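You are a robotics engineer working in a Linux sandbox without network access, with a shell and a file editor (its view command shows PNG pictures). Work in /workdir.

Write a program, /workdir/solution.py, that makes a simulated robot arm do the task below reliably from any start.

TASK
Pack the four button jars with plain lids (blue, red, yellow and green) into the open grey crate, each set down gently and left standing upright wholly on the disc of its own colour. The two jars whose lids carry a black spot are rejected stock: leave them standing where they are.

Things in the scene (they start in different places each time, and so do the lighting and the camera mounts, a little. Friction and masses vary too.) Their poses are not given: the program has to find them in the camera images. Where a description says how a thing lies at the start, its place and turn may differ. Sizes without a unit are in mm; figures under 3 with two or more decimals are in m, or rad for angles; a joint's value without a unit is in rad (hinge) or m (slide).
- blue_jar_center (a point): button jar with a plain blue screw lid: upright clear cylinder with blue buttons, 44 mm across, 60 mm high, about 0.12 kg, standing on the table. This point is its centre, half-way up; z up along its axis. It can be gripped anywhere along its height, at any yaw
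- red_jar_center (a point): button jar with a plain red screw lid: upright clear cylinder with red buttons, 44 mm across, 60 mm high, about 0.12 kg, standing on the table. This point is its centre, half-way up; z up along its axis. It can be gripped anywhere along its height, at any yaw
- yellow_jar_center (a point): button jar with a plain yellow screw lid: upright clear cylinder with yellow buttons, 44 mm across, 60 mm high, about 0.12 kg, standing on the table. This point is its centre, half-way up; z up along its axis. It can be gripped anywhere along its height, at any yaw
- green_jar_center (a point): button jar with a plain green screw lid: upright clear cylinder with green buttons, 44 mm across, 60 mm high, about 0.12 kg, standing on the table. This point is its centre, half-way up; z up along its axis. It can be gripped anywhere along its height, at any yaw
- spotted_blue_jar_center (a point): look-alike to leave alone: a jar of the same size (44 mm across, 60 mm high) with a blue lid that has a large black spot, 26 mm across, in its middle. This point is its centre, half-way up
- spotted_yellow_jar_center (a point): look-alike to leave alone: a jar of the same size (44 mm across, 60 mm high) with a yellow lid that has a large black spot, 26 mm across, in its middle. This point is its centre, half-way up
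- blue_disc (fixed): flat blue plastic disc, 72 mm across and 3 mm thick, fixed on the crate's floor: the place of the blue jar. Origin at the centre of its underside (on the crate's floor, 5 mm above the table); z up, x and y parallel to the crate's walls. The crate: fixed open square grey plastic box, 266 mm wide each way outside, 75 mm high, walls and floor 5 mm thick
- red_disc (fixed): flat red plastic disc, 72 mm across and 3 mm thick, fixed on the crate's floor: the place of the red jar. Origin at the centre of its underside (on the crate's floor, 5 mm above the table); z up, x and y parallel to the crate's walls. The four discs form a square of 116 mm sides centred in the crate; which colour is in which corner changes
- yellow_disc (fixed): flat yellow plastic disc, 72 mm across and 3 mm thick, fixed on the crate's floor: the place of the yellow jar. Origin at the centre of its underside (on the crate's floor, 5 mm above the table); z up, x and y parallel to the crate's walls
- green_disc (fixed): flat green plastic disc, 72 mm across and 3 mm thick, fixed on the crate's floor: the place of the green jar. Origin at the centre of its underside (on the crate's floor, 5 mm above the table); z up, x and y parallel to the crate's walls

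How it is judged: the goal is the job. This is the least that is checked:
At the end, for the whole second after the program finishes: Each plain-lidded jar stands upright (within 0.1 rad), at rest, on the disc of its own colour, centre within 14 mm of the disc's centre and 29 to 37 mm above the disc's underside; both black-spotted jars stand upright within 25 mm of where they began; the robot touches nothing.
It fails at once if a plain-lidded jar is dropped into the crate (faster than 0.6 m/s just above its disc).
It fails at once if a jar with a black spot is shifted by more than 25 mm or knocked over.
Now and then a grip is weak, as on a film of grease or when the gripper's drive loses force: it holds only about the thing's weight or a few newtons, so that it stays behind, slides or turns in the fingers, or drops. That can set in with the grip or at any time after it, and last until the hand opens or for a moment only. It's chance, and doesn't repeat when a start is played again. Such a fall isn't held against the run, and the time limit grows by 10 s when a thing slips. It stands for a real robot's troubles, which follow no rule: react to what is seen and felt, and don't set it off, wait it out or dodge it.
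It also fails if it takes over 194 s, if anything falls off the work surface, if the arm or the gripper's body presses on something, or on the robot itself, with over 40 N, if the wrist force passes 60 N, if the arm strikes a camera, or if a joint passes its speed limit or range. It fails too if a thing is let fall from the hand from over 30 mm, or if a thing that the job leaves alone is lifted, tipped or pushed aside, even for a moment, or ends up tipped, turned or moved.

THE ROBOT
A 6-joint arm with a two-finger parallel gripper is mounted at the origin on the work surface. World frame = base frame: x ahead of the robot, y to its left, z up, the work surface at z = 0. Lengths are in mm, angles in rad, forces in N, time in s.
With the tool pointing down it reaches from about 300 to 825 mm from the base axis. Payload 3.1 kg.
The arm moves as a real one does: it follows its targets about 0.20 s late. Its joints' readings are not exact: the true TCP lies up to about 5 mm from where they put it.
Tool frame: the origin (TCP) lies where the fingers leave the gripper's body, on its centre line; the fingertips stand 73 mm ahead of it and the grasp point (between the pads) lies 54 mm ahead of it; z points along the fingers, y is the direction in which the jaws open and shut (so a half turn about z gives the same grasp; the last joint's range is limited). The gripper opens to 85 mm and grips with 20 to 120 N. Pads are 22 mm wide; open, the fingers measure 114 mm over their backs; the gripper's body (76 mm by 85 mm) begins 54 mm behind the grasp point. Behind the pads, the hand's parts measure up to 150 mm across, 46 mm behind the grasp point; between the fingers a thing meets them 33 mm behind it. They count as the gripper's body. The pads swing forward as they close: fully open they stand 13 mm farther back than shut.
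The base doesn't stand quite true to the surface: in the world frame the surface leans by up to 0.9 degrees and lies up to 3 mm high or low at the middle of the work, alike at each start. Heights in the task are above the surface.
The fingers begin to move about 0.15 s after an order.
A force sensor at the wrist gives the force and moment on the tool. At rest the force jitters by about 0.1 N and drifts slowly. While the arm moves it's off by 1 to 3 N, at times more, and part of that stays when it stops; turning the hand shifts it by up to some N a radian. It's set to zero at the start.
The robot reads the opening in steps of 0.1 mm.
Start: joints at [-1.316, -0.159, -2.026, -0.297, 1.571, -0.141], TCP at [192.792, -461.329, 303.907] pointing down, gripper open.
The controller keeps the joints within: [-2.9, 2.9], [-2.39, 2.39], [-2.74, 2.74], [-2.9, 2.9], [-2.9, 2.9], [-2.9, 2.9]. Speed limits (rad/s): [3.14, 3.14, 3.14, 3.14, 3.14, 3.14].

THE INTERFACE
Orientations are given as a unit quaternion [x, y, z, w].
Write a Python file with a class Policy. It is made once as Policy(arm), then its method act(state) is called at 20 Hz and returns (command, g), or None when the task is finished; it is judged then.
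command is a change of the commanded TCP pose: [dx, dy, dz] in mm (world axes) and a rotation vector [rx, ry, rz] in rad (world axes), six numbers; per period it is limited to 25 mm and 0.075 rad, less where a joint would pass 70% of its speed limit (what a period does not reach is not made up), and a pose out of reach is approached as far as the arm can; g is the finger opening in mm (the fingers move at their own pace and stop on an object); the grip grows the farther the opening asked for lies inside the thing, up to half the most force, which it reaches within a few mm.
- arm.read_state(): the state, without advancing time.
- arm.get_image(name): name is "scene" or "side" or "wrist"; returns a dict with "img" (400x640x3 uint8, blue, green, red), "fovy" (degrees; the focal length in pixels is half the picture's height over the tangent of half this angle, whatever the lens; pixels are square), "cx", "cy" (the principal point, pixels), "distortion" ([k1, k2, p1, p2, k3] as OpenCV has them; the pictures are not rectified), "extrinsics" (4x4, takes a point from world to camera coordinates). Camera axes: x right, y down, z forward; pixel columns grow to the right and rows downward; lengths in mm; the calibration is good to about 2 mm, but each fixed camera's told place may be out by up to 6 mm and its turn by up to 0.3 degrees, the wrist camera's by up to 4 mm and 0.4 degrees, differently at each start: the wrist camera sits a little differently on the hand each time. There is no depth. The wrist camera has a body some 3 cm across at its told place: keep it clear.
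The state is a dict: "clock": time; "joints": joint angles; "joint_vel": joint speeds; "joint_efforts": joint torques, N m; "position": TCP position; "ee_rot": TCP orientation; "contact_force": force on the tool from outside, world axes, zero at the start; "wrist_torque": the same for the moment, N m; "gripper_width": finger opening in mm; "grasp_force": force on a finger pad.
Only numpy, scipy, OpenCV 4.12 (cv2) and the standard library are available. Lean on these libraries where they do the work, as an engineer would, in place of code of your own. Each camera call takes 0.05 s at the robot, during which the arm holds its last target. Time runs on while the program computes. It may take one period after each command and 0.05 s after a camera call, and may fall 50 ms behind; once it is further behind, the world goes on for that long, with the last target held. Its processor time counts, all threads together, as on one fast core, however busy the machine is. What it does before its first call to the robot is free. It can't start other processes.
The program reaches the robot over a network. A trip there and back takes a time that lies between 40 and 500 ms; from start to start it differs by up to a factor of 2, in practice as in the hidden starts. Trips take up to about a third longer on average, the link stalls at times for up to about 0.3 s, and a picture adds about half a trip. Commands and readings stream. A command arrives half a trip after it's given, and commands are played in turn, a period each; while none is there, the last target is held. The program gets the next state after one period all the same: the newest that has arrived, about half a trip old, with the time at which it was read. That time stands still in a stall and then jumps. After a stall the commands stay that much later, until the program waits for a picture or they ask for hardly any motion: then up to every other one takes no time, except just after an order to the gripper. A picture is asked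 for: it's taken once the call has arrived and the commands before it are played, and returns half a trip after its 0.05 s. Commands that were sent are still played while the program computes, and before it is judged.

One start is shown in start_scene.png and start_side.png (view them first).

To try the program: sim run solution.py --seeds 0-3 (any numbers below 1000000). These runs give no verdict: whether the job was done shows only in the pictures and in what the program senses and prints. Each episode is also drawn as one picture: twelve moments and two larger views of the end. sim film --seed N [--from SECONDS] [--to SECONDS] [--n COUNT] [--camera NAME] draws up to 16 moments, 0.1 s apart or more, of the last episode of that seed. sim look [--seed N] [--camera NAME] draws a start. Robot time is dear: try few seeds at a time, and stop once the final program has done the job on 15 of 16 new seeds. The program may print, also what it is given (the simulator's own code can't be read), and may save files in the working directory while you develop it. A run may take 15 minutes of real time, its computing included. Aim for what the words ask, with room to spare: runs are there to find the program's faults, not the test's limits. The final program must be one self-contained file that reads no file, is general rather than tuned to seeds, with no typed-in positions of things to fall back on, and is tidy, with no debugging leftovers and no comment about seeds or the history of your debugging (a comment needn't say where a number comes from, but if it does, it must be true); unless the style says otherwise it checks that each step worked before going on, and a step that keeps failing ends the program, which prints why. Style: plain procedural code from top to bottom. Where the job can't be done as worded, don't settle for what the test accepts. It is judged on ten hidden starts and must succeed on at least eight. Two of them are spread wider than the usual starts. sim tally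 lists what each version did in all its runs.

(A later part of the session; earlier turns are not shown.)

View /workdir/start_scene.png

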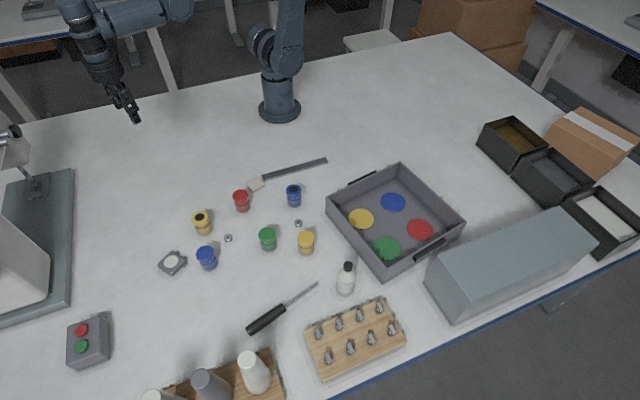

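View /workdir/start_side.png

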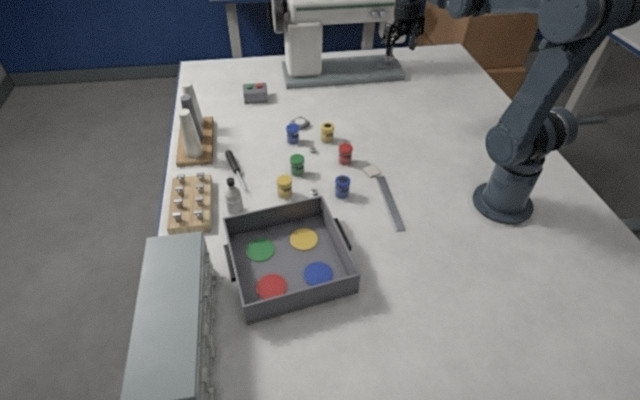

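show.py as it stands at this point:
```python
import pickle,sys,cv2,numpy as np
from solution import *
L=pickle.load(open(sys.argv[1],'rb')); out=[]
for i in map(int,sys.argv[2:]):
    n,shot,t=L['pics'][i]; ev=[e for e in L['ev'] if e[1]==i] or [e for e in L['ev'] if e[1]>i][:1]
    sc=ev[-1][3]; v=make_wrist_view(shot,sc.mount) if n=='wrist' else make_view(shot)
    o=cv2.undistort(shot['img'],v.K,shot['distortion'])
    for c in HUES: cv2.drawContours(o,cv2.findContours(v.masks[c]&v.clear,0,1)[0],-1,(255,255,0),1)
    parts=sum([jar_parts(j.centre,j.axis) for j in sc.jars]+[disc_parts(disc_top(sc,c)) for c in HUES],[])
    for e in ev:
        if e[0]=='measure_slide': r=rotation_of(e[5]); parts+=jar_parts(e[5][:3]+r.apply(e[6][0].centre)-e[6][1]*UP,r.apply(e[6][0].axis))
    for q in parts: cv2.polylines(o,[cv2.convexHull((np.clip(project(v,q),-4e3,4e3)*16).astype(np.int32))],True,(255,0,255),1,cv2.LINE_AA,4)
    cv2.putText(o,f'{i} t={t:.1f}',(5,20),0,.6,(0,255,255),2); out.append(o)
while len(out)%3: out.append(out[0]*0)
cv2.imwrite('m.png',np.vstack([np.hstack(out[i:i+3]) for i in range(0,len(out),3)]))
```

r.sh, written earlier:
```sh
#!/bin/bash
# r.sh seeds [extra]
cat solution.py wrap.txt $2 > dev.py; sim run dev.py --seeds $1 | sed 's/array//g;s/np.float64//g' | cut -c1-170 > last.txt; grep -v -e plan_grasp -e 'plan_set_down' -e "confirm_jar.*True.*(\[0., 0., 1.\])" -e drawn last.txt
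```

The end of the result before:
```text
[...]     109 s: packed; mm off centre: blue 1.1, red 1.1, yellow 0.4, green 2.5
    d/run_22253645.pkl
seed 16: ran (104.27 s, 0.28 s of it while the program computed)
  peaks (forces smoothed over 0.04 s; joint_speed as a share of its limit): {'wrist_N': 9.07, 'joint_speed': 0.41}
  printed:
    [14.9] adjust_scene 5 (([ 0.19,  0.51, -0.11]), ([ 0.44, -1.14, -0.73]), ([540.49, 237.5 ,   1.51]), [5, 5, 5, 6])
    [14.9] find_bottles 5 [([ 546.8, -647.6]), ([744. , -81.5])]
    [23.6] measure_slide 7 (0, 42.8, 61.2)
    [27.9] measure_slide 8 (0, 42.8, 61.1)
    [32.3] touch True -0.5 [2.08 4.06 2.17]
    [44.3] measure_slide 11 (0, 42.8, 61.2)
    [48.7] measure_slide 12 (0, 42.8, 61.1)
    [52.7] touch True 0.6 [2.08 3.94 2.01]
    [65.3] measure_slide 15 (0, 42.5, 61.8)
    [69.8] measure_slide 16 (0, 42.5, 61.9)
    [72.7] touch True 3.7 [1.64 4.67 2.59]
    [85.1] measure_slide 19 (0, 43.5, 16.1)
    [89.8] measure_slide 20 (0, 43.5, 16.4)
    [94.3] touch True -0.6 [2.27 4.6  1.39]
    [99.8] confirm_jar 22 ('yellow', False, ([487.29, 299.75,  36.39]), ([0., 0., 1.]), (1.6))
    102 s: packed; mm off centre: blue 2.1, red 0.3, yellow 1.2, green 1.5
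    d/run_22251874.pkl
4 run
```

```bash
cd /workdir; cat > drop.txt <<'E'

_P2=Policy
_place=place
FLAG=dict(n=0,armed=False,left=0,scene=None)
def place(robot,scene,jar,grip):
    FLAG['n']+=1; FLAG['scene']=scene
    if FLAG['n']==2:
        FLAG['armed']=True; FLAG['at']=[25,0,-15,-35][int(scene.crate[0]*10)%4] if AT is None else AT; _say('DROP AT',FLAG['at'])
    return (yield from _place(robot,scene,jar,grip))
class Policy(_P2):
    def act(s,st):
        r=super().act(st)
        if r is None: return r
        if FLAG['armed'] and outside_crate(FLAG['scene'],s.robot.target)<FLAG['at']+25:
            FLAG['armed']=False; FLAG['left']=5
        if FLAG['left']>0:
            FLAG['left']-=1; return r[0],52.0
        return r
AT=None
E
./r.sh 20-22 drop.txt
```

```text
seed 20: ran (61.06 s, 0.57 s of it while the program computed)
  peaks (forces smoothed over 0.04 s; joint_speed as a share of its limit): {'wrist_N': 11.2, 'joint_speed': 0.41}
  printed:
    [15.6] adjust_scene 5 (([-0.42, -0.45,  0.18]), ([-0.7 , -0.36, -0.41]), ([537.57, 237.93,   0.01]), [4, 4, 4, 5])
    [15.6] find_bottles 5 [([729.8, -55. ])]
    [24.4] measure_slide 7 (0, 42.8, 61.0)
    [30.1] measure_slide 8 (0, 42.8, 60.9)
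    [34.7] touch True -0.4 [-3.95 -7.65  1.31]
    [47.0] measure_slide 11 (0, 42.8, 60.9)
    [47.0] DROP AT -35
    49 s: the red jar has slipped from the hand
    49 s: looking for the red jar
    [54.5] search_views 13 ('red', True, ([561.21, 279.41,  27.92]), ([ 0.99, -0.14,  0.  ]))
    [59.3] search_views 15 ('red', True, ([547.47, 303.08,  27.87]), ([ 0.03, -1.  ,  0.  ]))
    59 s: stopped: there is no room to grip the red jar
    d/run_22335849.pkl
seed 21: stopped at 68.32 s: the arm or the gripper's body pressed on something with over 40 N (arm forearm on table_c0) (68.32 s, 0.43 s of it while the program computed
  peaks (forces smoothed over 0.04 s; joint_speed as a share of its limit): {'wrist_N': 7.73, 'joint_speed': 0.41}
  printed:
    [13.9] adjust_scene 5 (([ 1.23, -2.42, -0.37]), ([-0.47, -0.39, -0.52]), ([568.25, 187.58,   1.41]), [5, 5, 4, 5])
    [13.9] find_bottles 5 [([ 736.46, -134.92])]
    [22.1] measure_slide 7 (0, 42.6, 61.2)
    [26.8] measure_slide 8 (0, 42.6, 61.1)
    [30.3] touch True 1.8 [-2.82 -0.24  2.27]
    [42.9] measure_slide 11 (0, 42.8, 61.2)
    [42.9] DROP AT -15
    46 s: the red jar has slipped from the hand
    47 s: looking for the red jar
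    [51.4] search_views 13 ('red', True, ([548.89, 111.35,  28.76]), ([0.15, 0.99, 0.  ]))
    [54.8] confirm_jar 14 ('red', True, ([551.68, 112.54,  28.75]), ([0.2 , 0.98, 0.  ]), (148.3))
    [60.7] measure_slide 15 (8, 41.5, 62.6)
    [66.2] measure_slide 16 (0, 41.5, 62.8)
seed 22: ran (185.59 s, 0.53 s of it while the program computed)
  peaks (forces smoothed over 0.04 s; joint_speed as a share of its limit): {'wrist_N': 11.37, 'joint_speed': 0.41}
  printed:
    [16.1] adjust_scene 5 (([ 0.5 , -0.75,  0.83]), ([-3.18, -0.49, -0.47]), ([576.72, 275.12,   0.06]), [5, 4, 4, 5])
    [16.1] find_bottles 5 []
    [25.1] measure_slide 7 (0, 42.9, 61.0)
    [32.0] measure_slide 8 (0, 42.9, 60.8)
    [38.1] touch True -4.4 [1.8  0.   1.62]
    [51.9] measure_slide 11 (0, 42.9, 61.0)
    [51.9] DROP AT -35
    55 s: the green jar has slipped from the hand
    56 s: looking for the green jar
    [61.1] search_views 13 ('green', True, ([590.31, 199.09,  25.43]), ([-0.18,  0.98,  0.  ]))
    [65.0] confirm_jar 14 ('green', True, ([591.46, 199.73,  25.42]), ([-0.14,  0.99,  0.  ]), (150.5))
    [68.0] confirm_jar 15 ('green', True, ([590.88, 200.19,  25.42]), ([-0.15,  0.99,  0.  ]), (149.8))
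    [74.3] measure_slide 16 (0, 43.0, 29.3)
    [77.9] measure_slide 17 (0, 43.0, 29.3)
    [80.9] touch True 4.0 [2.45 1.83 3.6 ]
    [84.1] confirm_jar 18 ('green', True, ([565.5 ,  19.62,  18.4 ]), ([-0.16,  0.99,  0.  ]), (313.9))
    [90.7] confirm_jar 19 ('green', True, ([565.62,  20.63,  18.39]), ([-0.17,  0.99,  0.  ]), (312.9))
    [97.2] measure_slide 20 (0, 42.5, 61.6)
    [102.7] measure_slide 21 (0, 42.5, 61.5)
    [106.4] touch True 1.6 [-1.64  0.81  4.13]
    [119.2] measure_slide 24 (0, 42.9, 61.0)
    [123.3] measure_slide 25 (0, 42.9, 60.8)
    [127.7] touch True 0.2 [-0.28 -1.25  2.7 ]
    [141.8] measure_slide 28 (0, 42.9, 60.9)
    [148.1] measure_slide 29 (0, 42.9, 60.9)
    [153.0] touch True -1.4 [-0.24 -0.95  1.67]
    [165.8] measure_slide 32 (0, 42.8, 60.9)
    [171.2] measure_slide 33 (0, 42.8, 61.0)
    [175.4] touch True 0.3 [-0.67 -1.06  2.85]
    [181.4] confirm_jar 35 ('red', False, ([633.12, 338.2 ,  32.56]), ([0., 0., 1.]), (2.6))
    [181.4] confirm_jar 35 ('yellow', False, ([640.2 , 220.17,  33.08]), ([0., 0., 1.]), (2.2))
    184 s: packed; mm off centre: blue 1.6, red 1.4, yellow 0.8, green 1.7
    d/run_22431476.pkl
3 run
```

```bash
cd /workdir; grep -A60 '^seed 21' last.txt | sed -n 14,32p;  grep -A70 '^seed 22' last.txt | sed -n 16,50p; python3 show.py d/run_22335849.pkl 12 13 14 15 ; mv m.png m2.png; python3 show.py d/run_22431476.pkl 12 13 14 16 17 18 19 20 21 22 ; sim film --seed 21 --from 44 --to 68.3 --n 16 --camera side; sim film --seed 20 --from 48 --to 60 --n 12 --camera side
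```

View /workdir/m.png

View /workdir/m2.png

```text
    [32.9] plan_grasp 9 (([ 531.58, -463.59,   97.8 ,    0.52,    0.  ,    0.  ]), (110.1), 68.0)
    [37.3] confirm_jar 10 ('red', True, ([ 531.85, -463.79,   31.8 ]), ([0., 0., 1.]), (706.7))
    [37.3] plan_grasp 10 (([ 531.85, -463.79,   97.8 ,    0.52,    0.  ,    0.  ]), (110.2), 68.0)
    [42.9] measure_slide 11 (0, 42.8, 61.2)
    [42.9] DROP AT -15
    [42.9] plan_set_down 11 (([634.95, 235.32, 101.79,   0.52,  -0.  ,  -0.  ]), (9.3), ([0., 0., 1.]))
    46 s: the red jar has slipped from the hand
    47 s: looking for the red jar
    [51.4] search_views 13 ('red', True, ([548.89, 111.35,  28.76]), ([0.15, 0.99, 0.  ]))
    [51.4] plan_grasp 13 (([554.67, 148.48,  76.71,   1.42,  -0.61,   0.1 ]), (30.5), 68.0)
    [54.8] confirm_jar 14 ('red', True, ([551.68, 112.54,  28.75]), ([0.2 , 0.98, 0.  ]), (148.3))
    [54.8] plan_grasp 14 (([559.19, 149.36,  76.7 ,   1.37,  -0.61,   0.12]), (29.9), 68.0)
    [60.7] measure_slide 15 (8, 41.5, 62.6)
    [60.7] plan_set_down 15 (([364.42, 327.02,  65.66,   1.37,   0.93,  -0.19]), (25.8), ([0., 0., 1.]))
    [66.2] measure_slide 16 (0, 41.5, 62.8)
seed 22: ran (185.59 s, 0.53 s of it while the program computed)
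  peaks (forces smoothed over 0.04 s; joint_speed as a share of its limit): {'wrist_N': 11.37, 'joint_speed': 0.41}
  printed:
    [16.1] adjust_scene 5 (([ 0.5 , -0.75,  0.83]), ([-3.18, -0.49, -0.47]), ([576.72, 275.12,   0.06]), [5, 4, 4, 5])
    [45.5] plan_grasp 10 (([ 472.64, -302.01,   94.38,    0.92,    0.  ,    0.  ]), (39.6), 68.0)
    [51.9] measure_slide 11 (0, 42.9, 61.0)
    [51.9] DROP AT -35
    [51.9] plan_set_down 11 (([515.32, 329.51,  99.19,   0.92,  -0.  ,  -0.  ]), (9.8), ([0., 0., 1.]))
    55 s: the green jar has slipped from the hand
    56 s: looking for the green jar
    [61.1] search_views 13 ('green', True, ([590.31, 199.09,  25.43]), ([-0.18,  0.98,  0.  ]))
    [61.1] plan_grasp 13 (([582.21, 244.15,  67.82,   1.75,  -0.77,  -0.14]), (2.9), 68.0)
    [65.0] confirm_jar 14 ('green', True, ([591.46, 199.73,  25.42]), ([-0.14,  0.99,  0.  ]), (150.5))
    [65.0] plan_grasp 14 (([591.46, 199.73,  83.42,   1.71,   0.  ,   0.  ]), (16.5), 68.0)
    [65.0] plan_grasp 14 (([591.46, 199.73,  83.42,   1.71,   0.  ,   0.  ]), (16.5), 68.0)
    [68.0] confirm_jar 15 ('green', True, ([590.88, 200.19,  25.42]), ([-0.15,  0.99,  0.  ]), (149.8))
    [68.0] plan_grasp 15 (([590.88, 200.19,  83.42,   1.72,   0.  ,   0.  ]), (16.5), 68.0)
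    [74.3] measure_slide 16 (0, 43.0, 29.3)
    [74.3] plan_set_down 16 (([566.  ,  22.  ,  76.38,   1.72,   0.  ,  -0.  ]), (29.0), ([-0.15,  0.99,  0.  ]))
    [77.9] measure_slide 17 (0, 43.0, 29.3)
    [80.9] touch True 4.0 [2.45 1.83 3.6 ]
    [84.1] confirm_jar 18 ('green', True, ([565.5 ,  19.62,  18.4 ]), ([-0.16,  0.99,  0.  ]), (313.9))
    [84.1] plan_grasp 18 (([559.39,  56.7 ,  66.35,  -1.41,  -0.61,  -0.1 ]), (24.5), 68.0)
    [90.7] confirm_jar 19 ('green', True, ([565.62,  20.63,  18.39]), ([-0.17,  0.99,  0.  ]), (312.9))
    [90.7] plan_grasp 19 (([559.4 ,  57.69,  66.34,  -1.4 ,  -0.61,  -0.1 ]), (23.6), 68.0)
    [97.2] measure_slide 20 (0, 42.5, 61.6)
    [97.2] plan_set_down 20 (([573.93,   6.71,  63.81,  -1.4 ,   0.94,   0.16]), (33.6), ([0., 0., 1.]))
    [102.7] measure_slide 21 (0, 42.5, 61.5)
    [106.4] touch True 1.6 [-1.64  0.81  4.13]
    [109.7] confirm_jar 22 ('green', True, ([567.79,  54.66,  26.22]), ([0., 0., 1.]), (279.8))
    [109.7] plan_grasp 22 (([567.79,  54.66,  92.22,  -1.44,   0.  ,   0.  ]), (50.4), 68.0)
    [112.9] confirm_jar 23 ('green', True, ([567.34,  50.98,  26.24]), ([0., 0., 1.]), (283.3))
    [112.9] plan_grasp 23 (([567.34,  50.98,  92.24,  -1.44,   0.  ,   0.  ]), (53.7), 68.0)
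    [119.2] measure_slide 24 (0, 42.9, 61.0)
    [119.2] plan_set_down 24 (([515.32, 329.51,  99.19,  -0.74,  -0.  ,   0.  ]), (11.2), ([0., 0., 1.]))
    [123.3] measure_slide 25 (0, 42.9, 60.8)
    [127.7] touch True 0.2 [-0.28 -1.25  2.7 ]
    [131.0] confirm_jar 26 ('green', True, ([516.62, 329.63,  33.18]), ([0., 0., 1.]), (1.3))
    [131.0] plan_grasp 26 (([ 587.59, -359.84,   94.08,   -0.79,    0.  ,    0.  ]), (23.9), 68.0)
picture: /workdir/pics/part_1_21.png
picture: /workdir/pics/part_2_20.png
```

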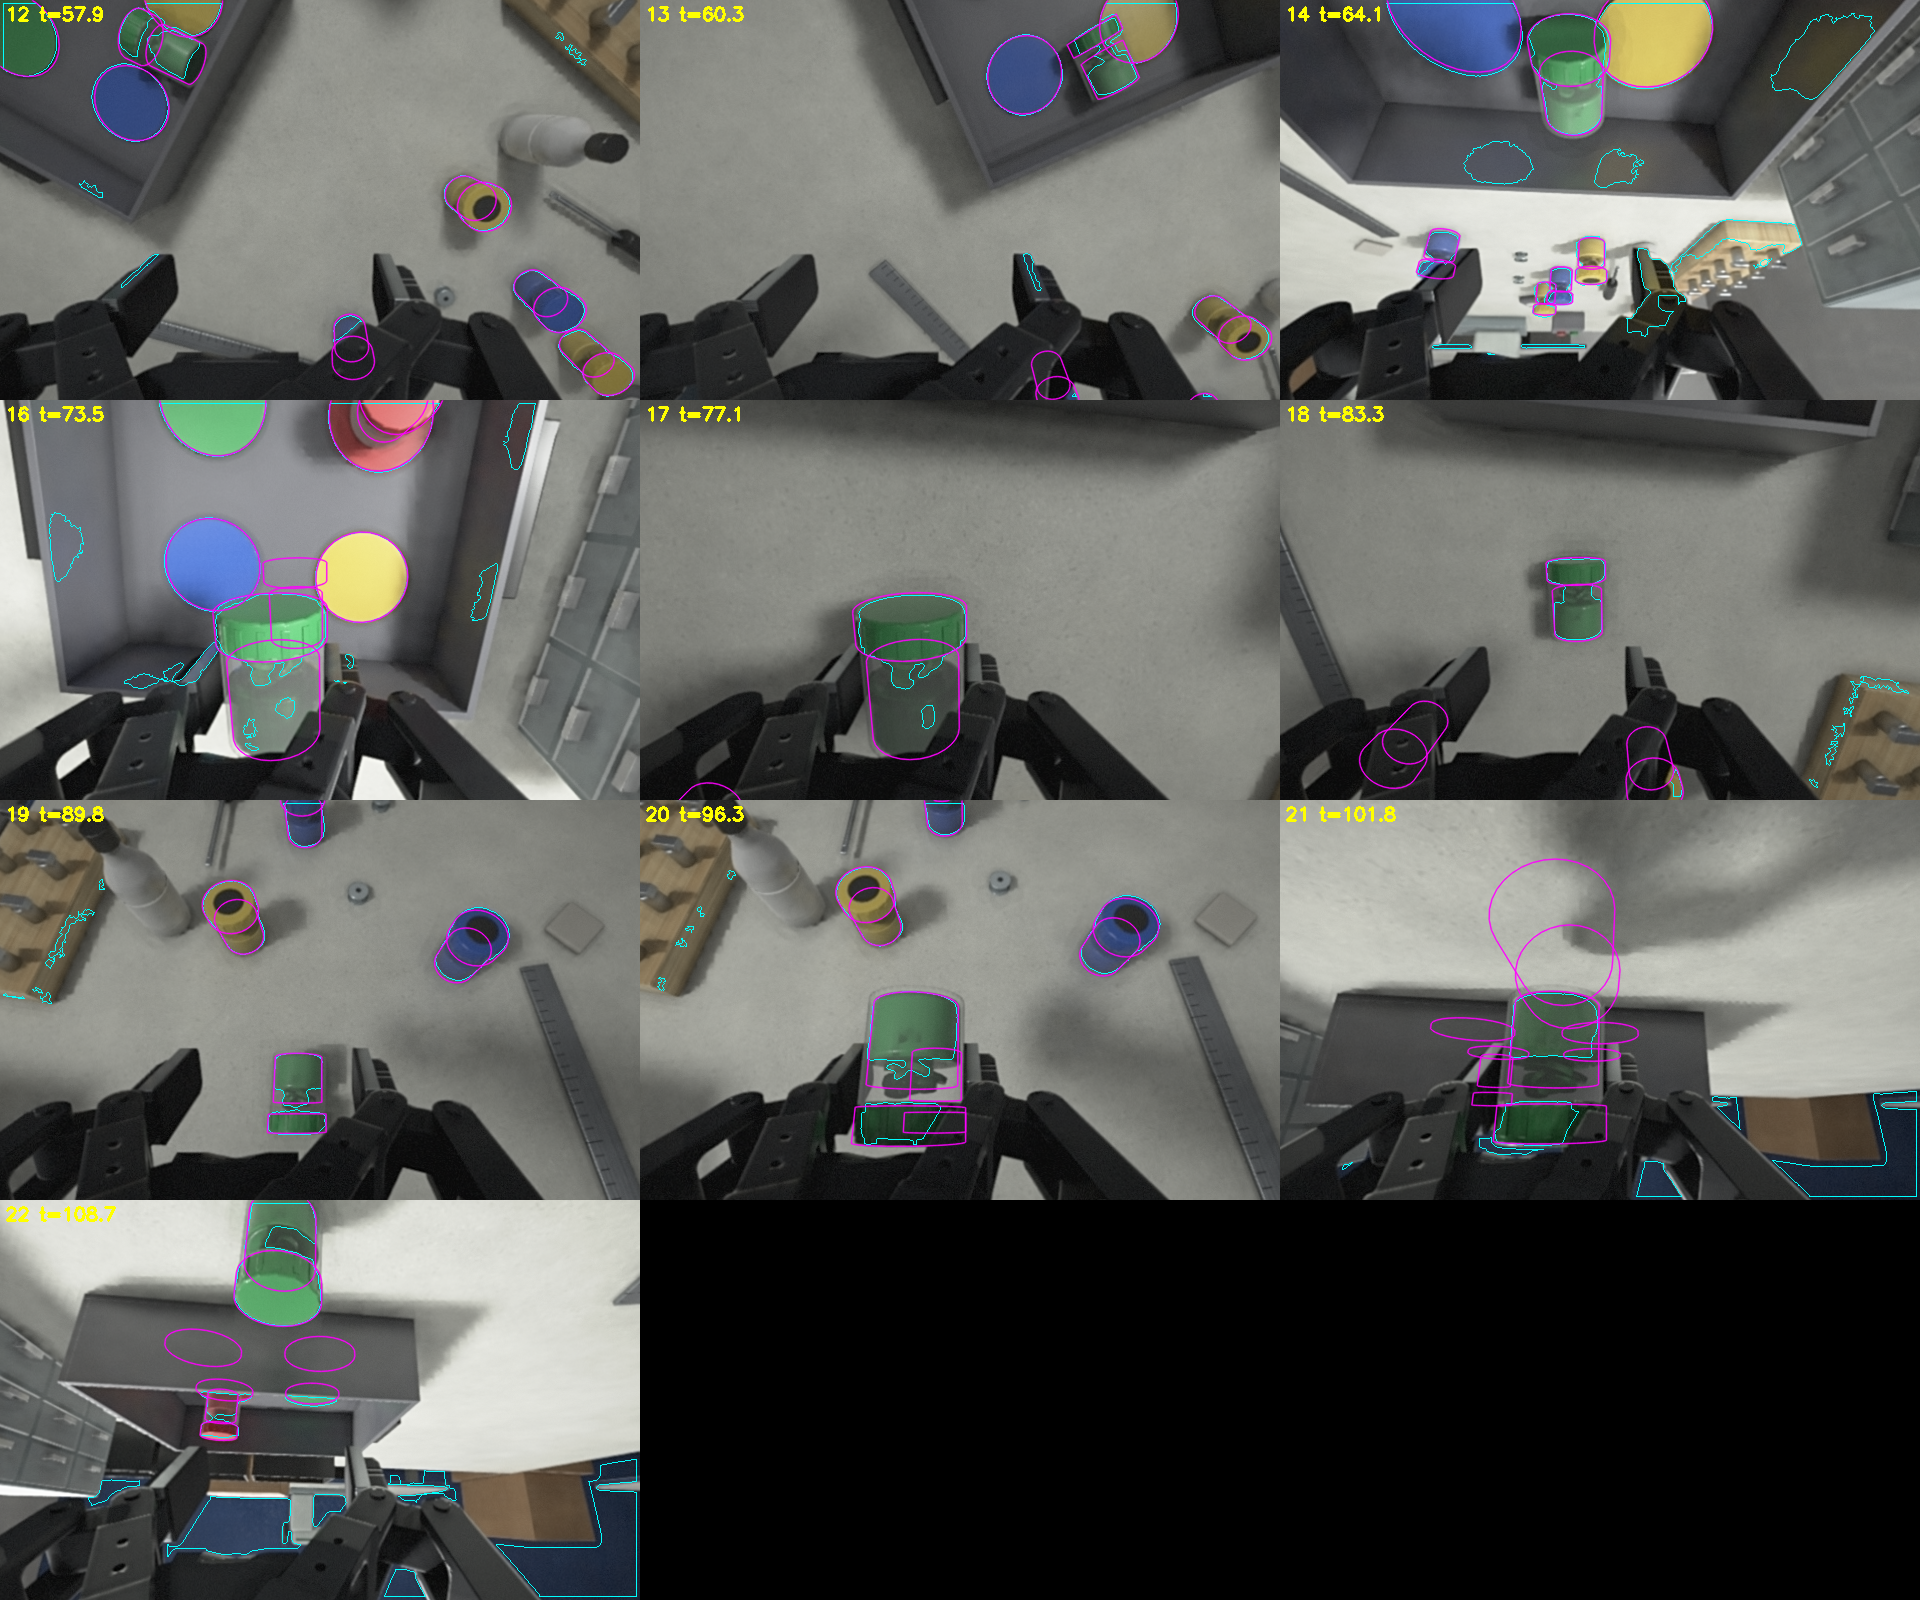

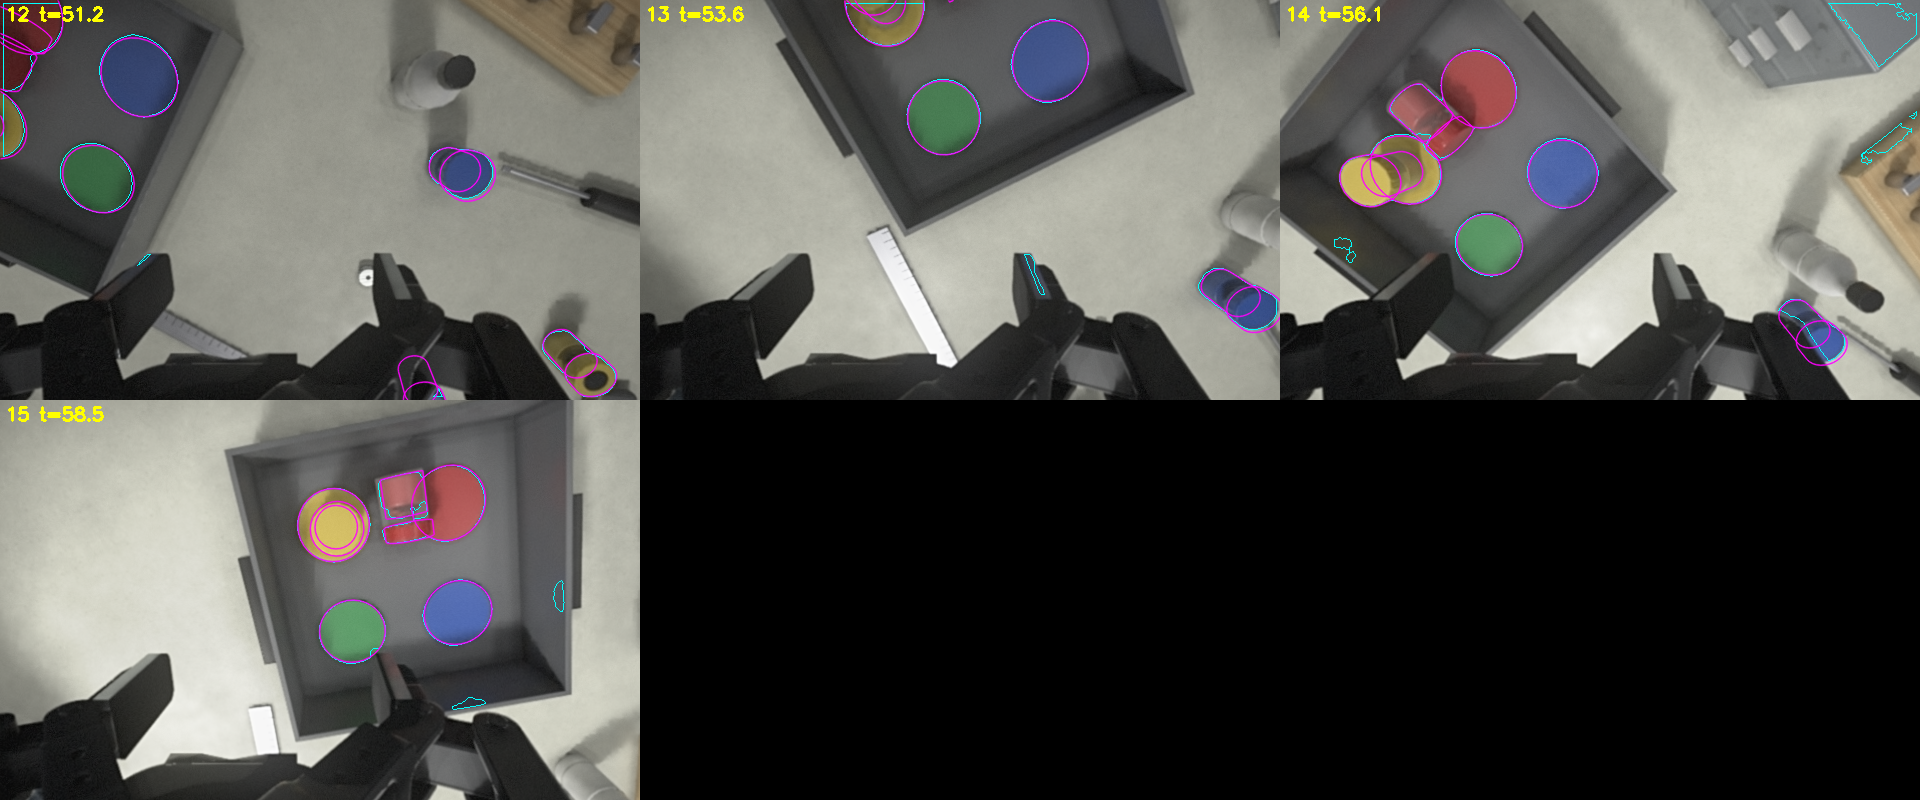

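View /workdir/pics/part_1_21.png

```bash
cd /workdir; cat > fk.py <<'E'
import pickle,glob,numpy as np
from scipy.optimize import least_squares
from scipy.spatial.transform import Rotation as R
np.set_printoptions(precision=3,suppress=True,linewidth=170)
S=[s[0] for f in glob.glob('d/run*') for s in pickle.load(open(f,'rb'))['states'][::20]]
q=np.array([s['joints'] for s in S]);P=np.array([s['position'] for s in S]);Q=R.from_quat([s['ee_rot'] for s in S])
print(q.min(0),q.max(0))
import itertools
ax=lambda a,v:R.from_rotvec(np.outer(v,np.eye(3)['xyz'.index(a)]))
best=[]
for s2,s5,s6,a5,a6 in itertools.product((1,-1),(1,-1),(1,-1),'xz','xyz'):
    if a5==a6: continue
    R1=ax('z',q[:,0]);R2=R1*ax('y',s2*q[:,1]);R3=R2*ax('y',-s2*q[:,2]);R4=R3*ax('y',s2*q[:,3]);R5=R4*ax(a5,s5*q[:,4]);R6=R5*ax(a6,s6*q[:,5])
    D=R6.inv()*Q; e=(D*D.mean().inv()).magnitude().max(); best.append((e,s2,s5,s6,a5,a6,[R1,R2,R3,R4,R5,R6],D.mean()))
best.sort(key=lambda b:b[0])
for b in best[:4]: print(b[:6],b[7].as_matrix().round(2).tolist())
Rs=best[0][6]
A=np.concatenate([r.as_matrix() for r in Rs],axis=2).reshape(-1,18)
x=np.linalg.solve(A.T@A+1e-5*np.eye(18),A.T@P.ravel());print(x.reshape(6,3),np.abs(A@x-P.ravel()).max())
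E
python3 fk.py; sim film --seed 21 --from 67 --to 68.3 --n 2 --camera scene
```

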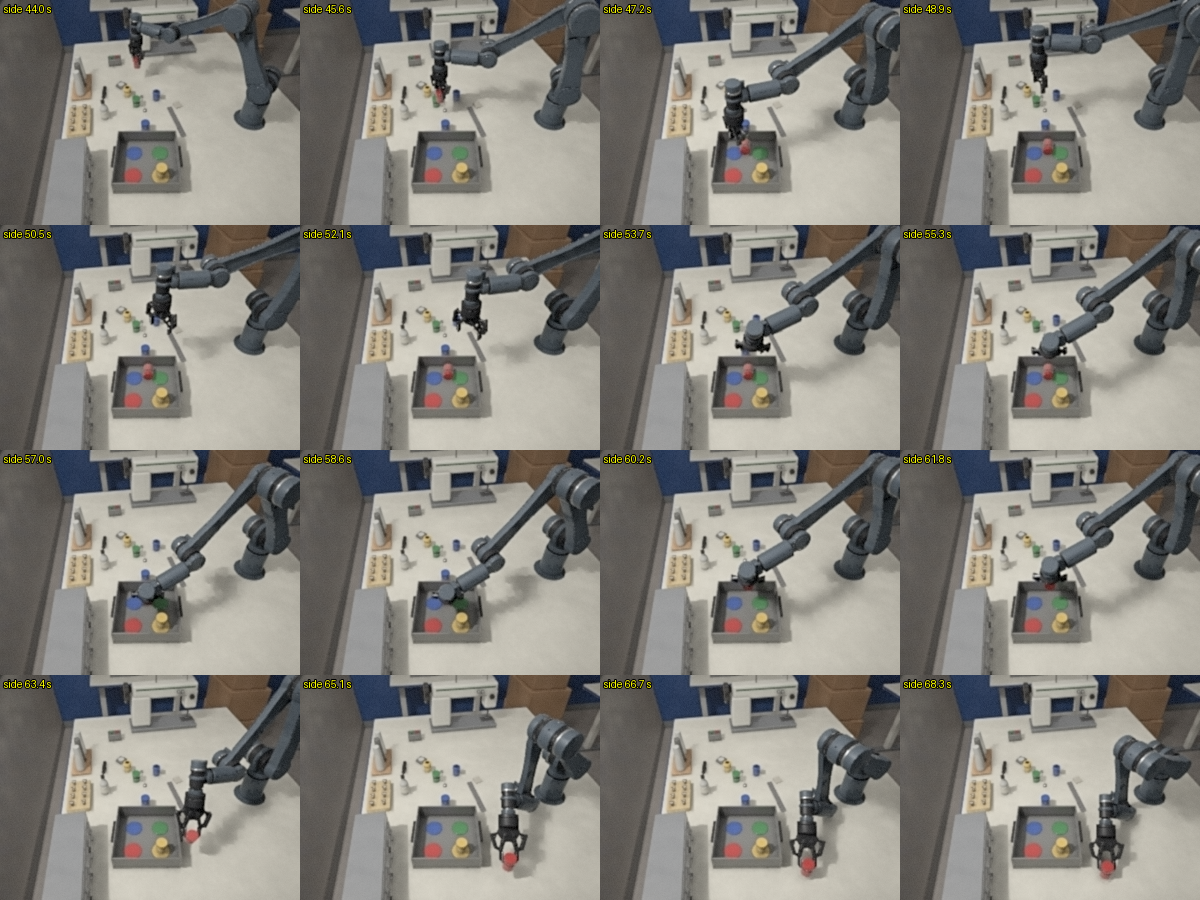

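```text
[-1.321 -0.539 -2.556 -1.125  0.828 -1.806] [ 0.52   0.751 -1.356  0.087  2.38   1.544]
(np.float64(4.490574227168739e-15), 1, 1, -1, 'z', 'y') [[0.0, -1.0, -0.0], [-0.0, 0.0, -1.0], [1.0, 0.0, -0.0]]
(np.float64(1.1454190498455334), -1, -1, -1, 'z', 'y') [[0.01, 1.0, 0.01], [-0.01, 0.01, -1.0], [-1.0, 0.01, 0.01]]
(np.float64(1.6105293253095385), 1, -1, 1, 'z', 'y') [[-0.0, 1.0, -0.01], [0.0, 0.01, 1.0], [1.0, -0.0, -0.0]]
(np.float64(1.8983211832116529), -1, 1, 1, 'z', 'y') [[-0.0, -1.0, -0.0], [0.01, -0.0, 1.0], [-1.0, -0.0, 0.01]]
[[  0.001  17.573 234.229]
 [  0.     17.573 338.05 ]
 [ -0.     17.573 356.35 ]
 [ -0.001  17.573 103.824]
 [ -0.    -79.955 103.824]
 [ -0.    -79.955   0.   ]] 0.0004438899258047968
picture: /workdir/pics/part_3_21.png
```

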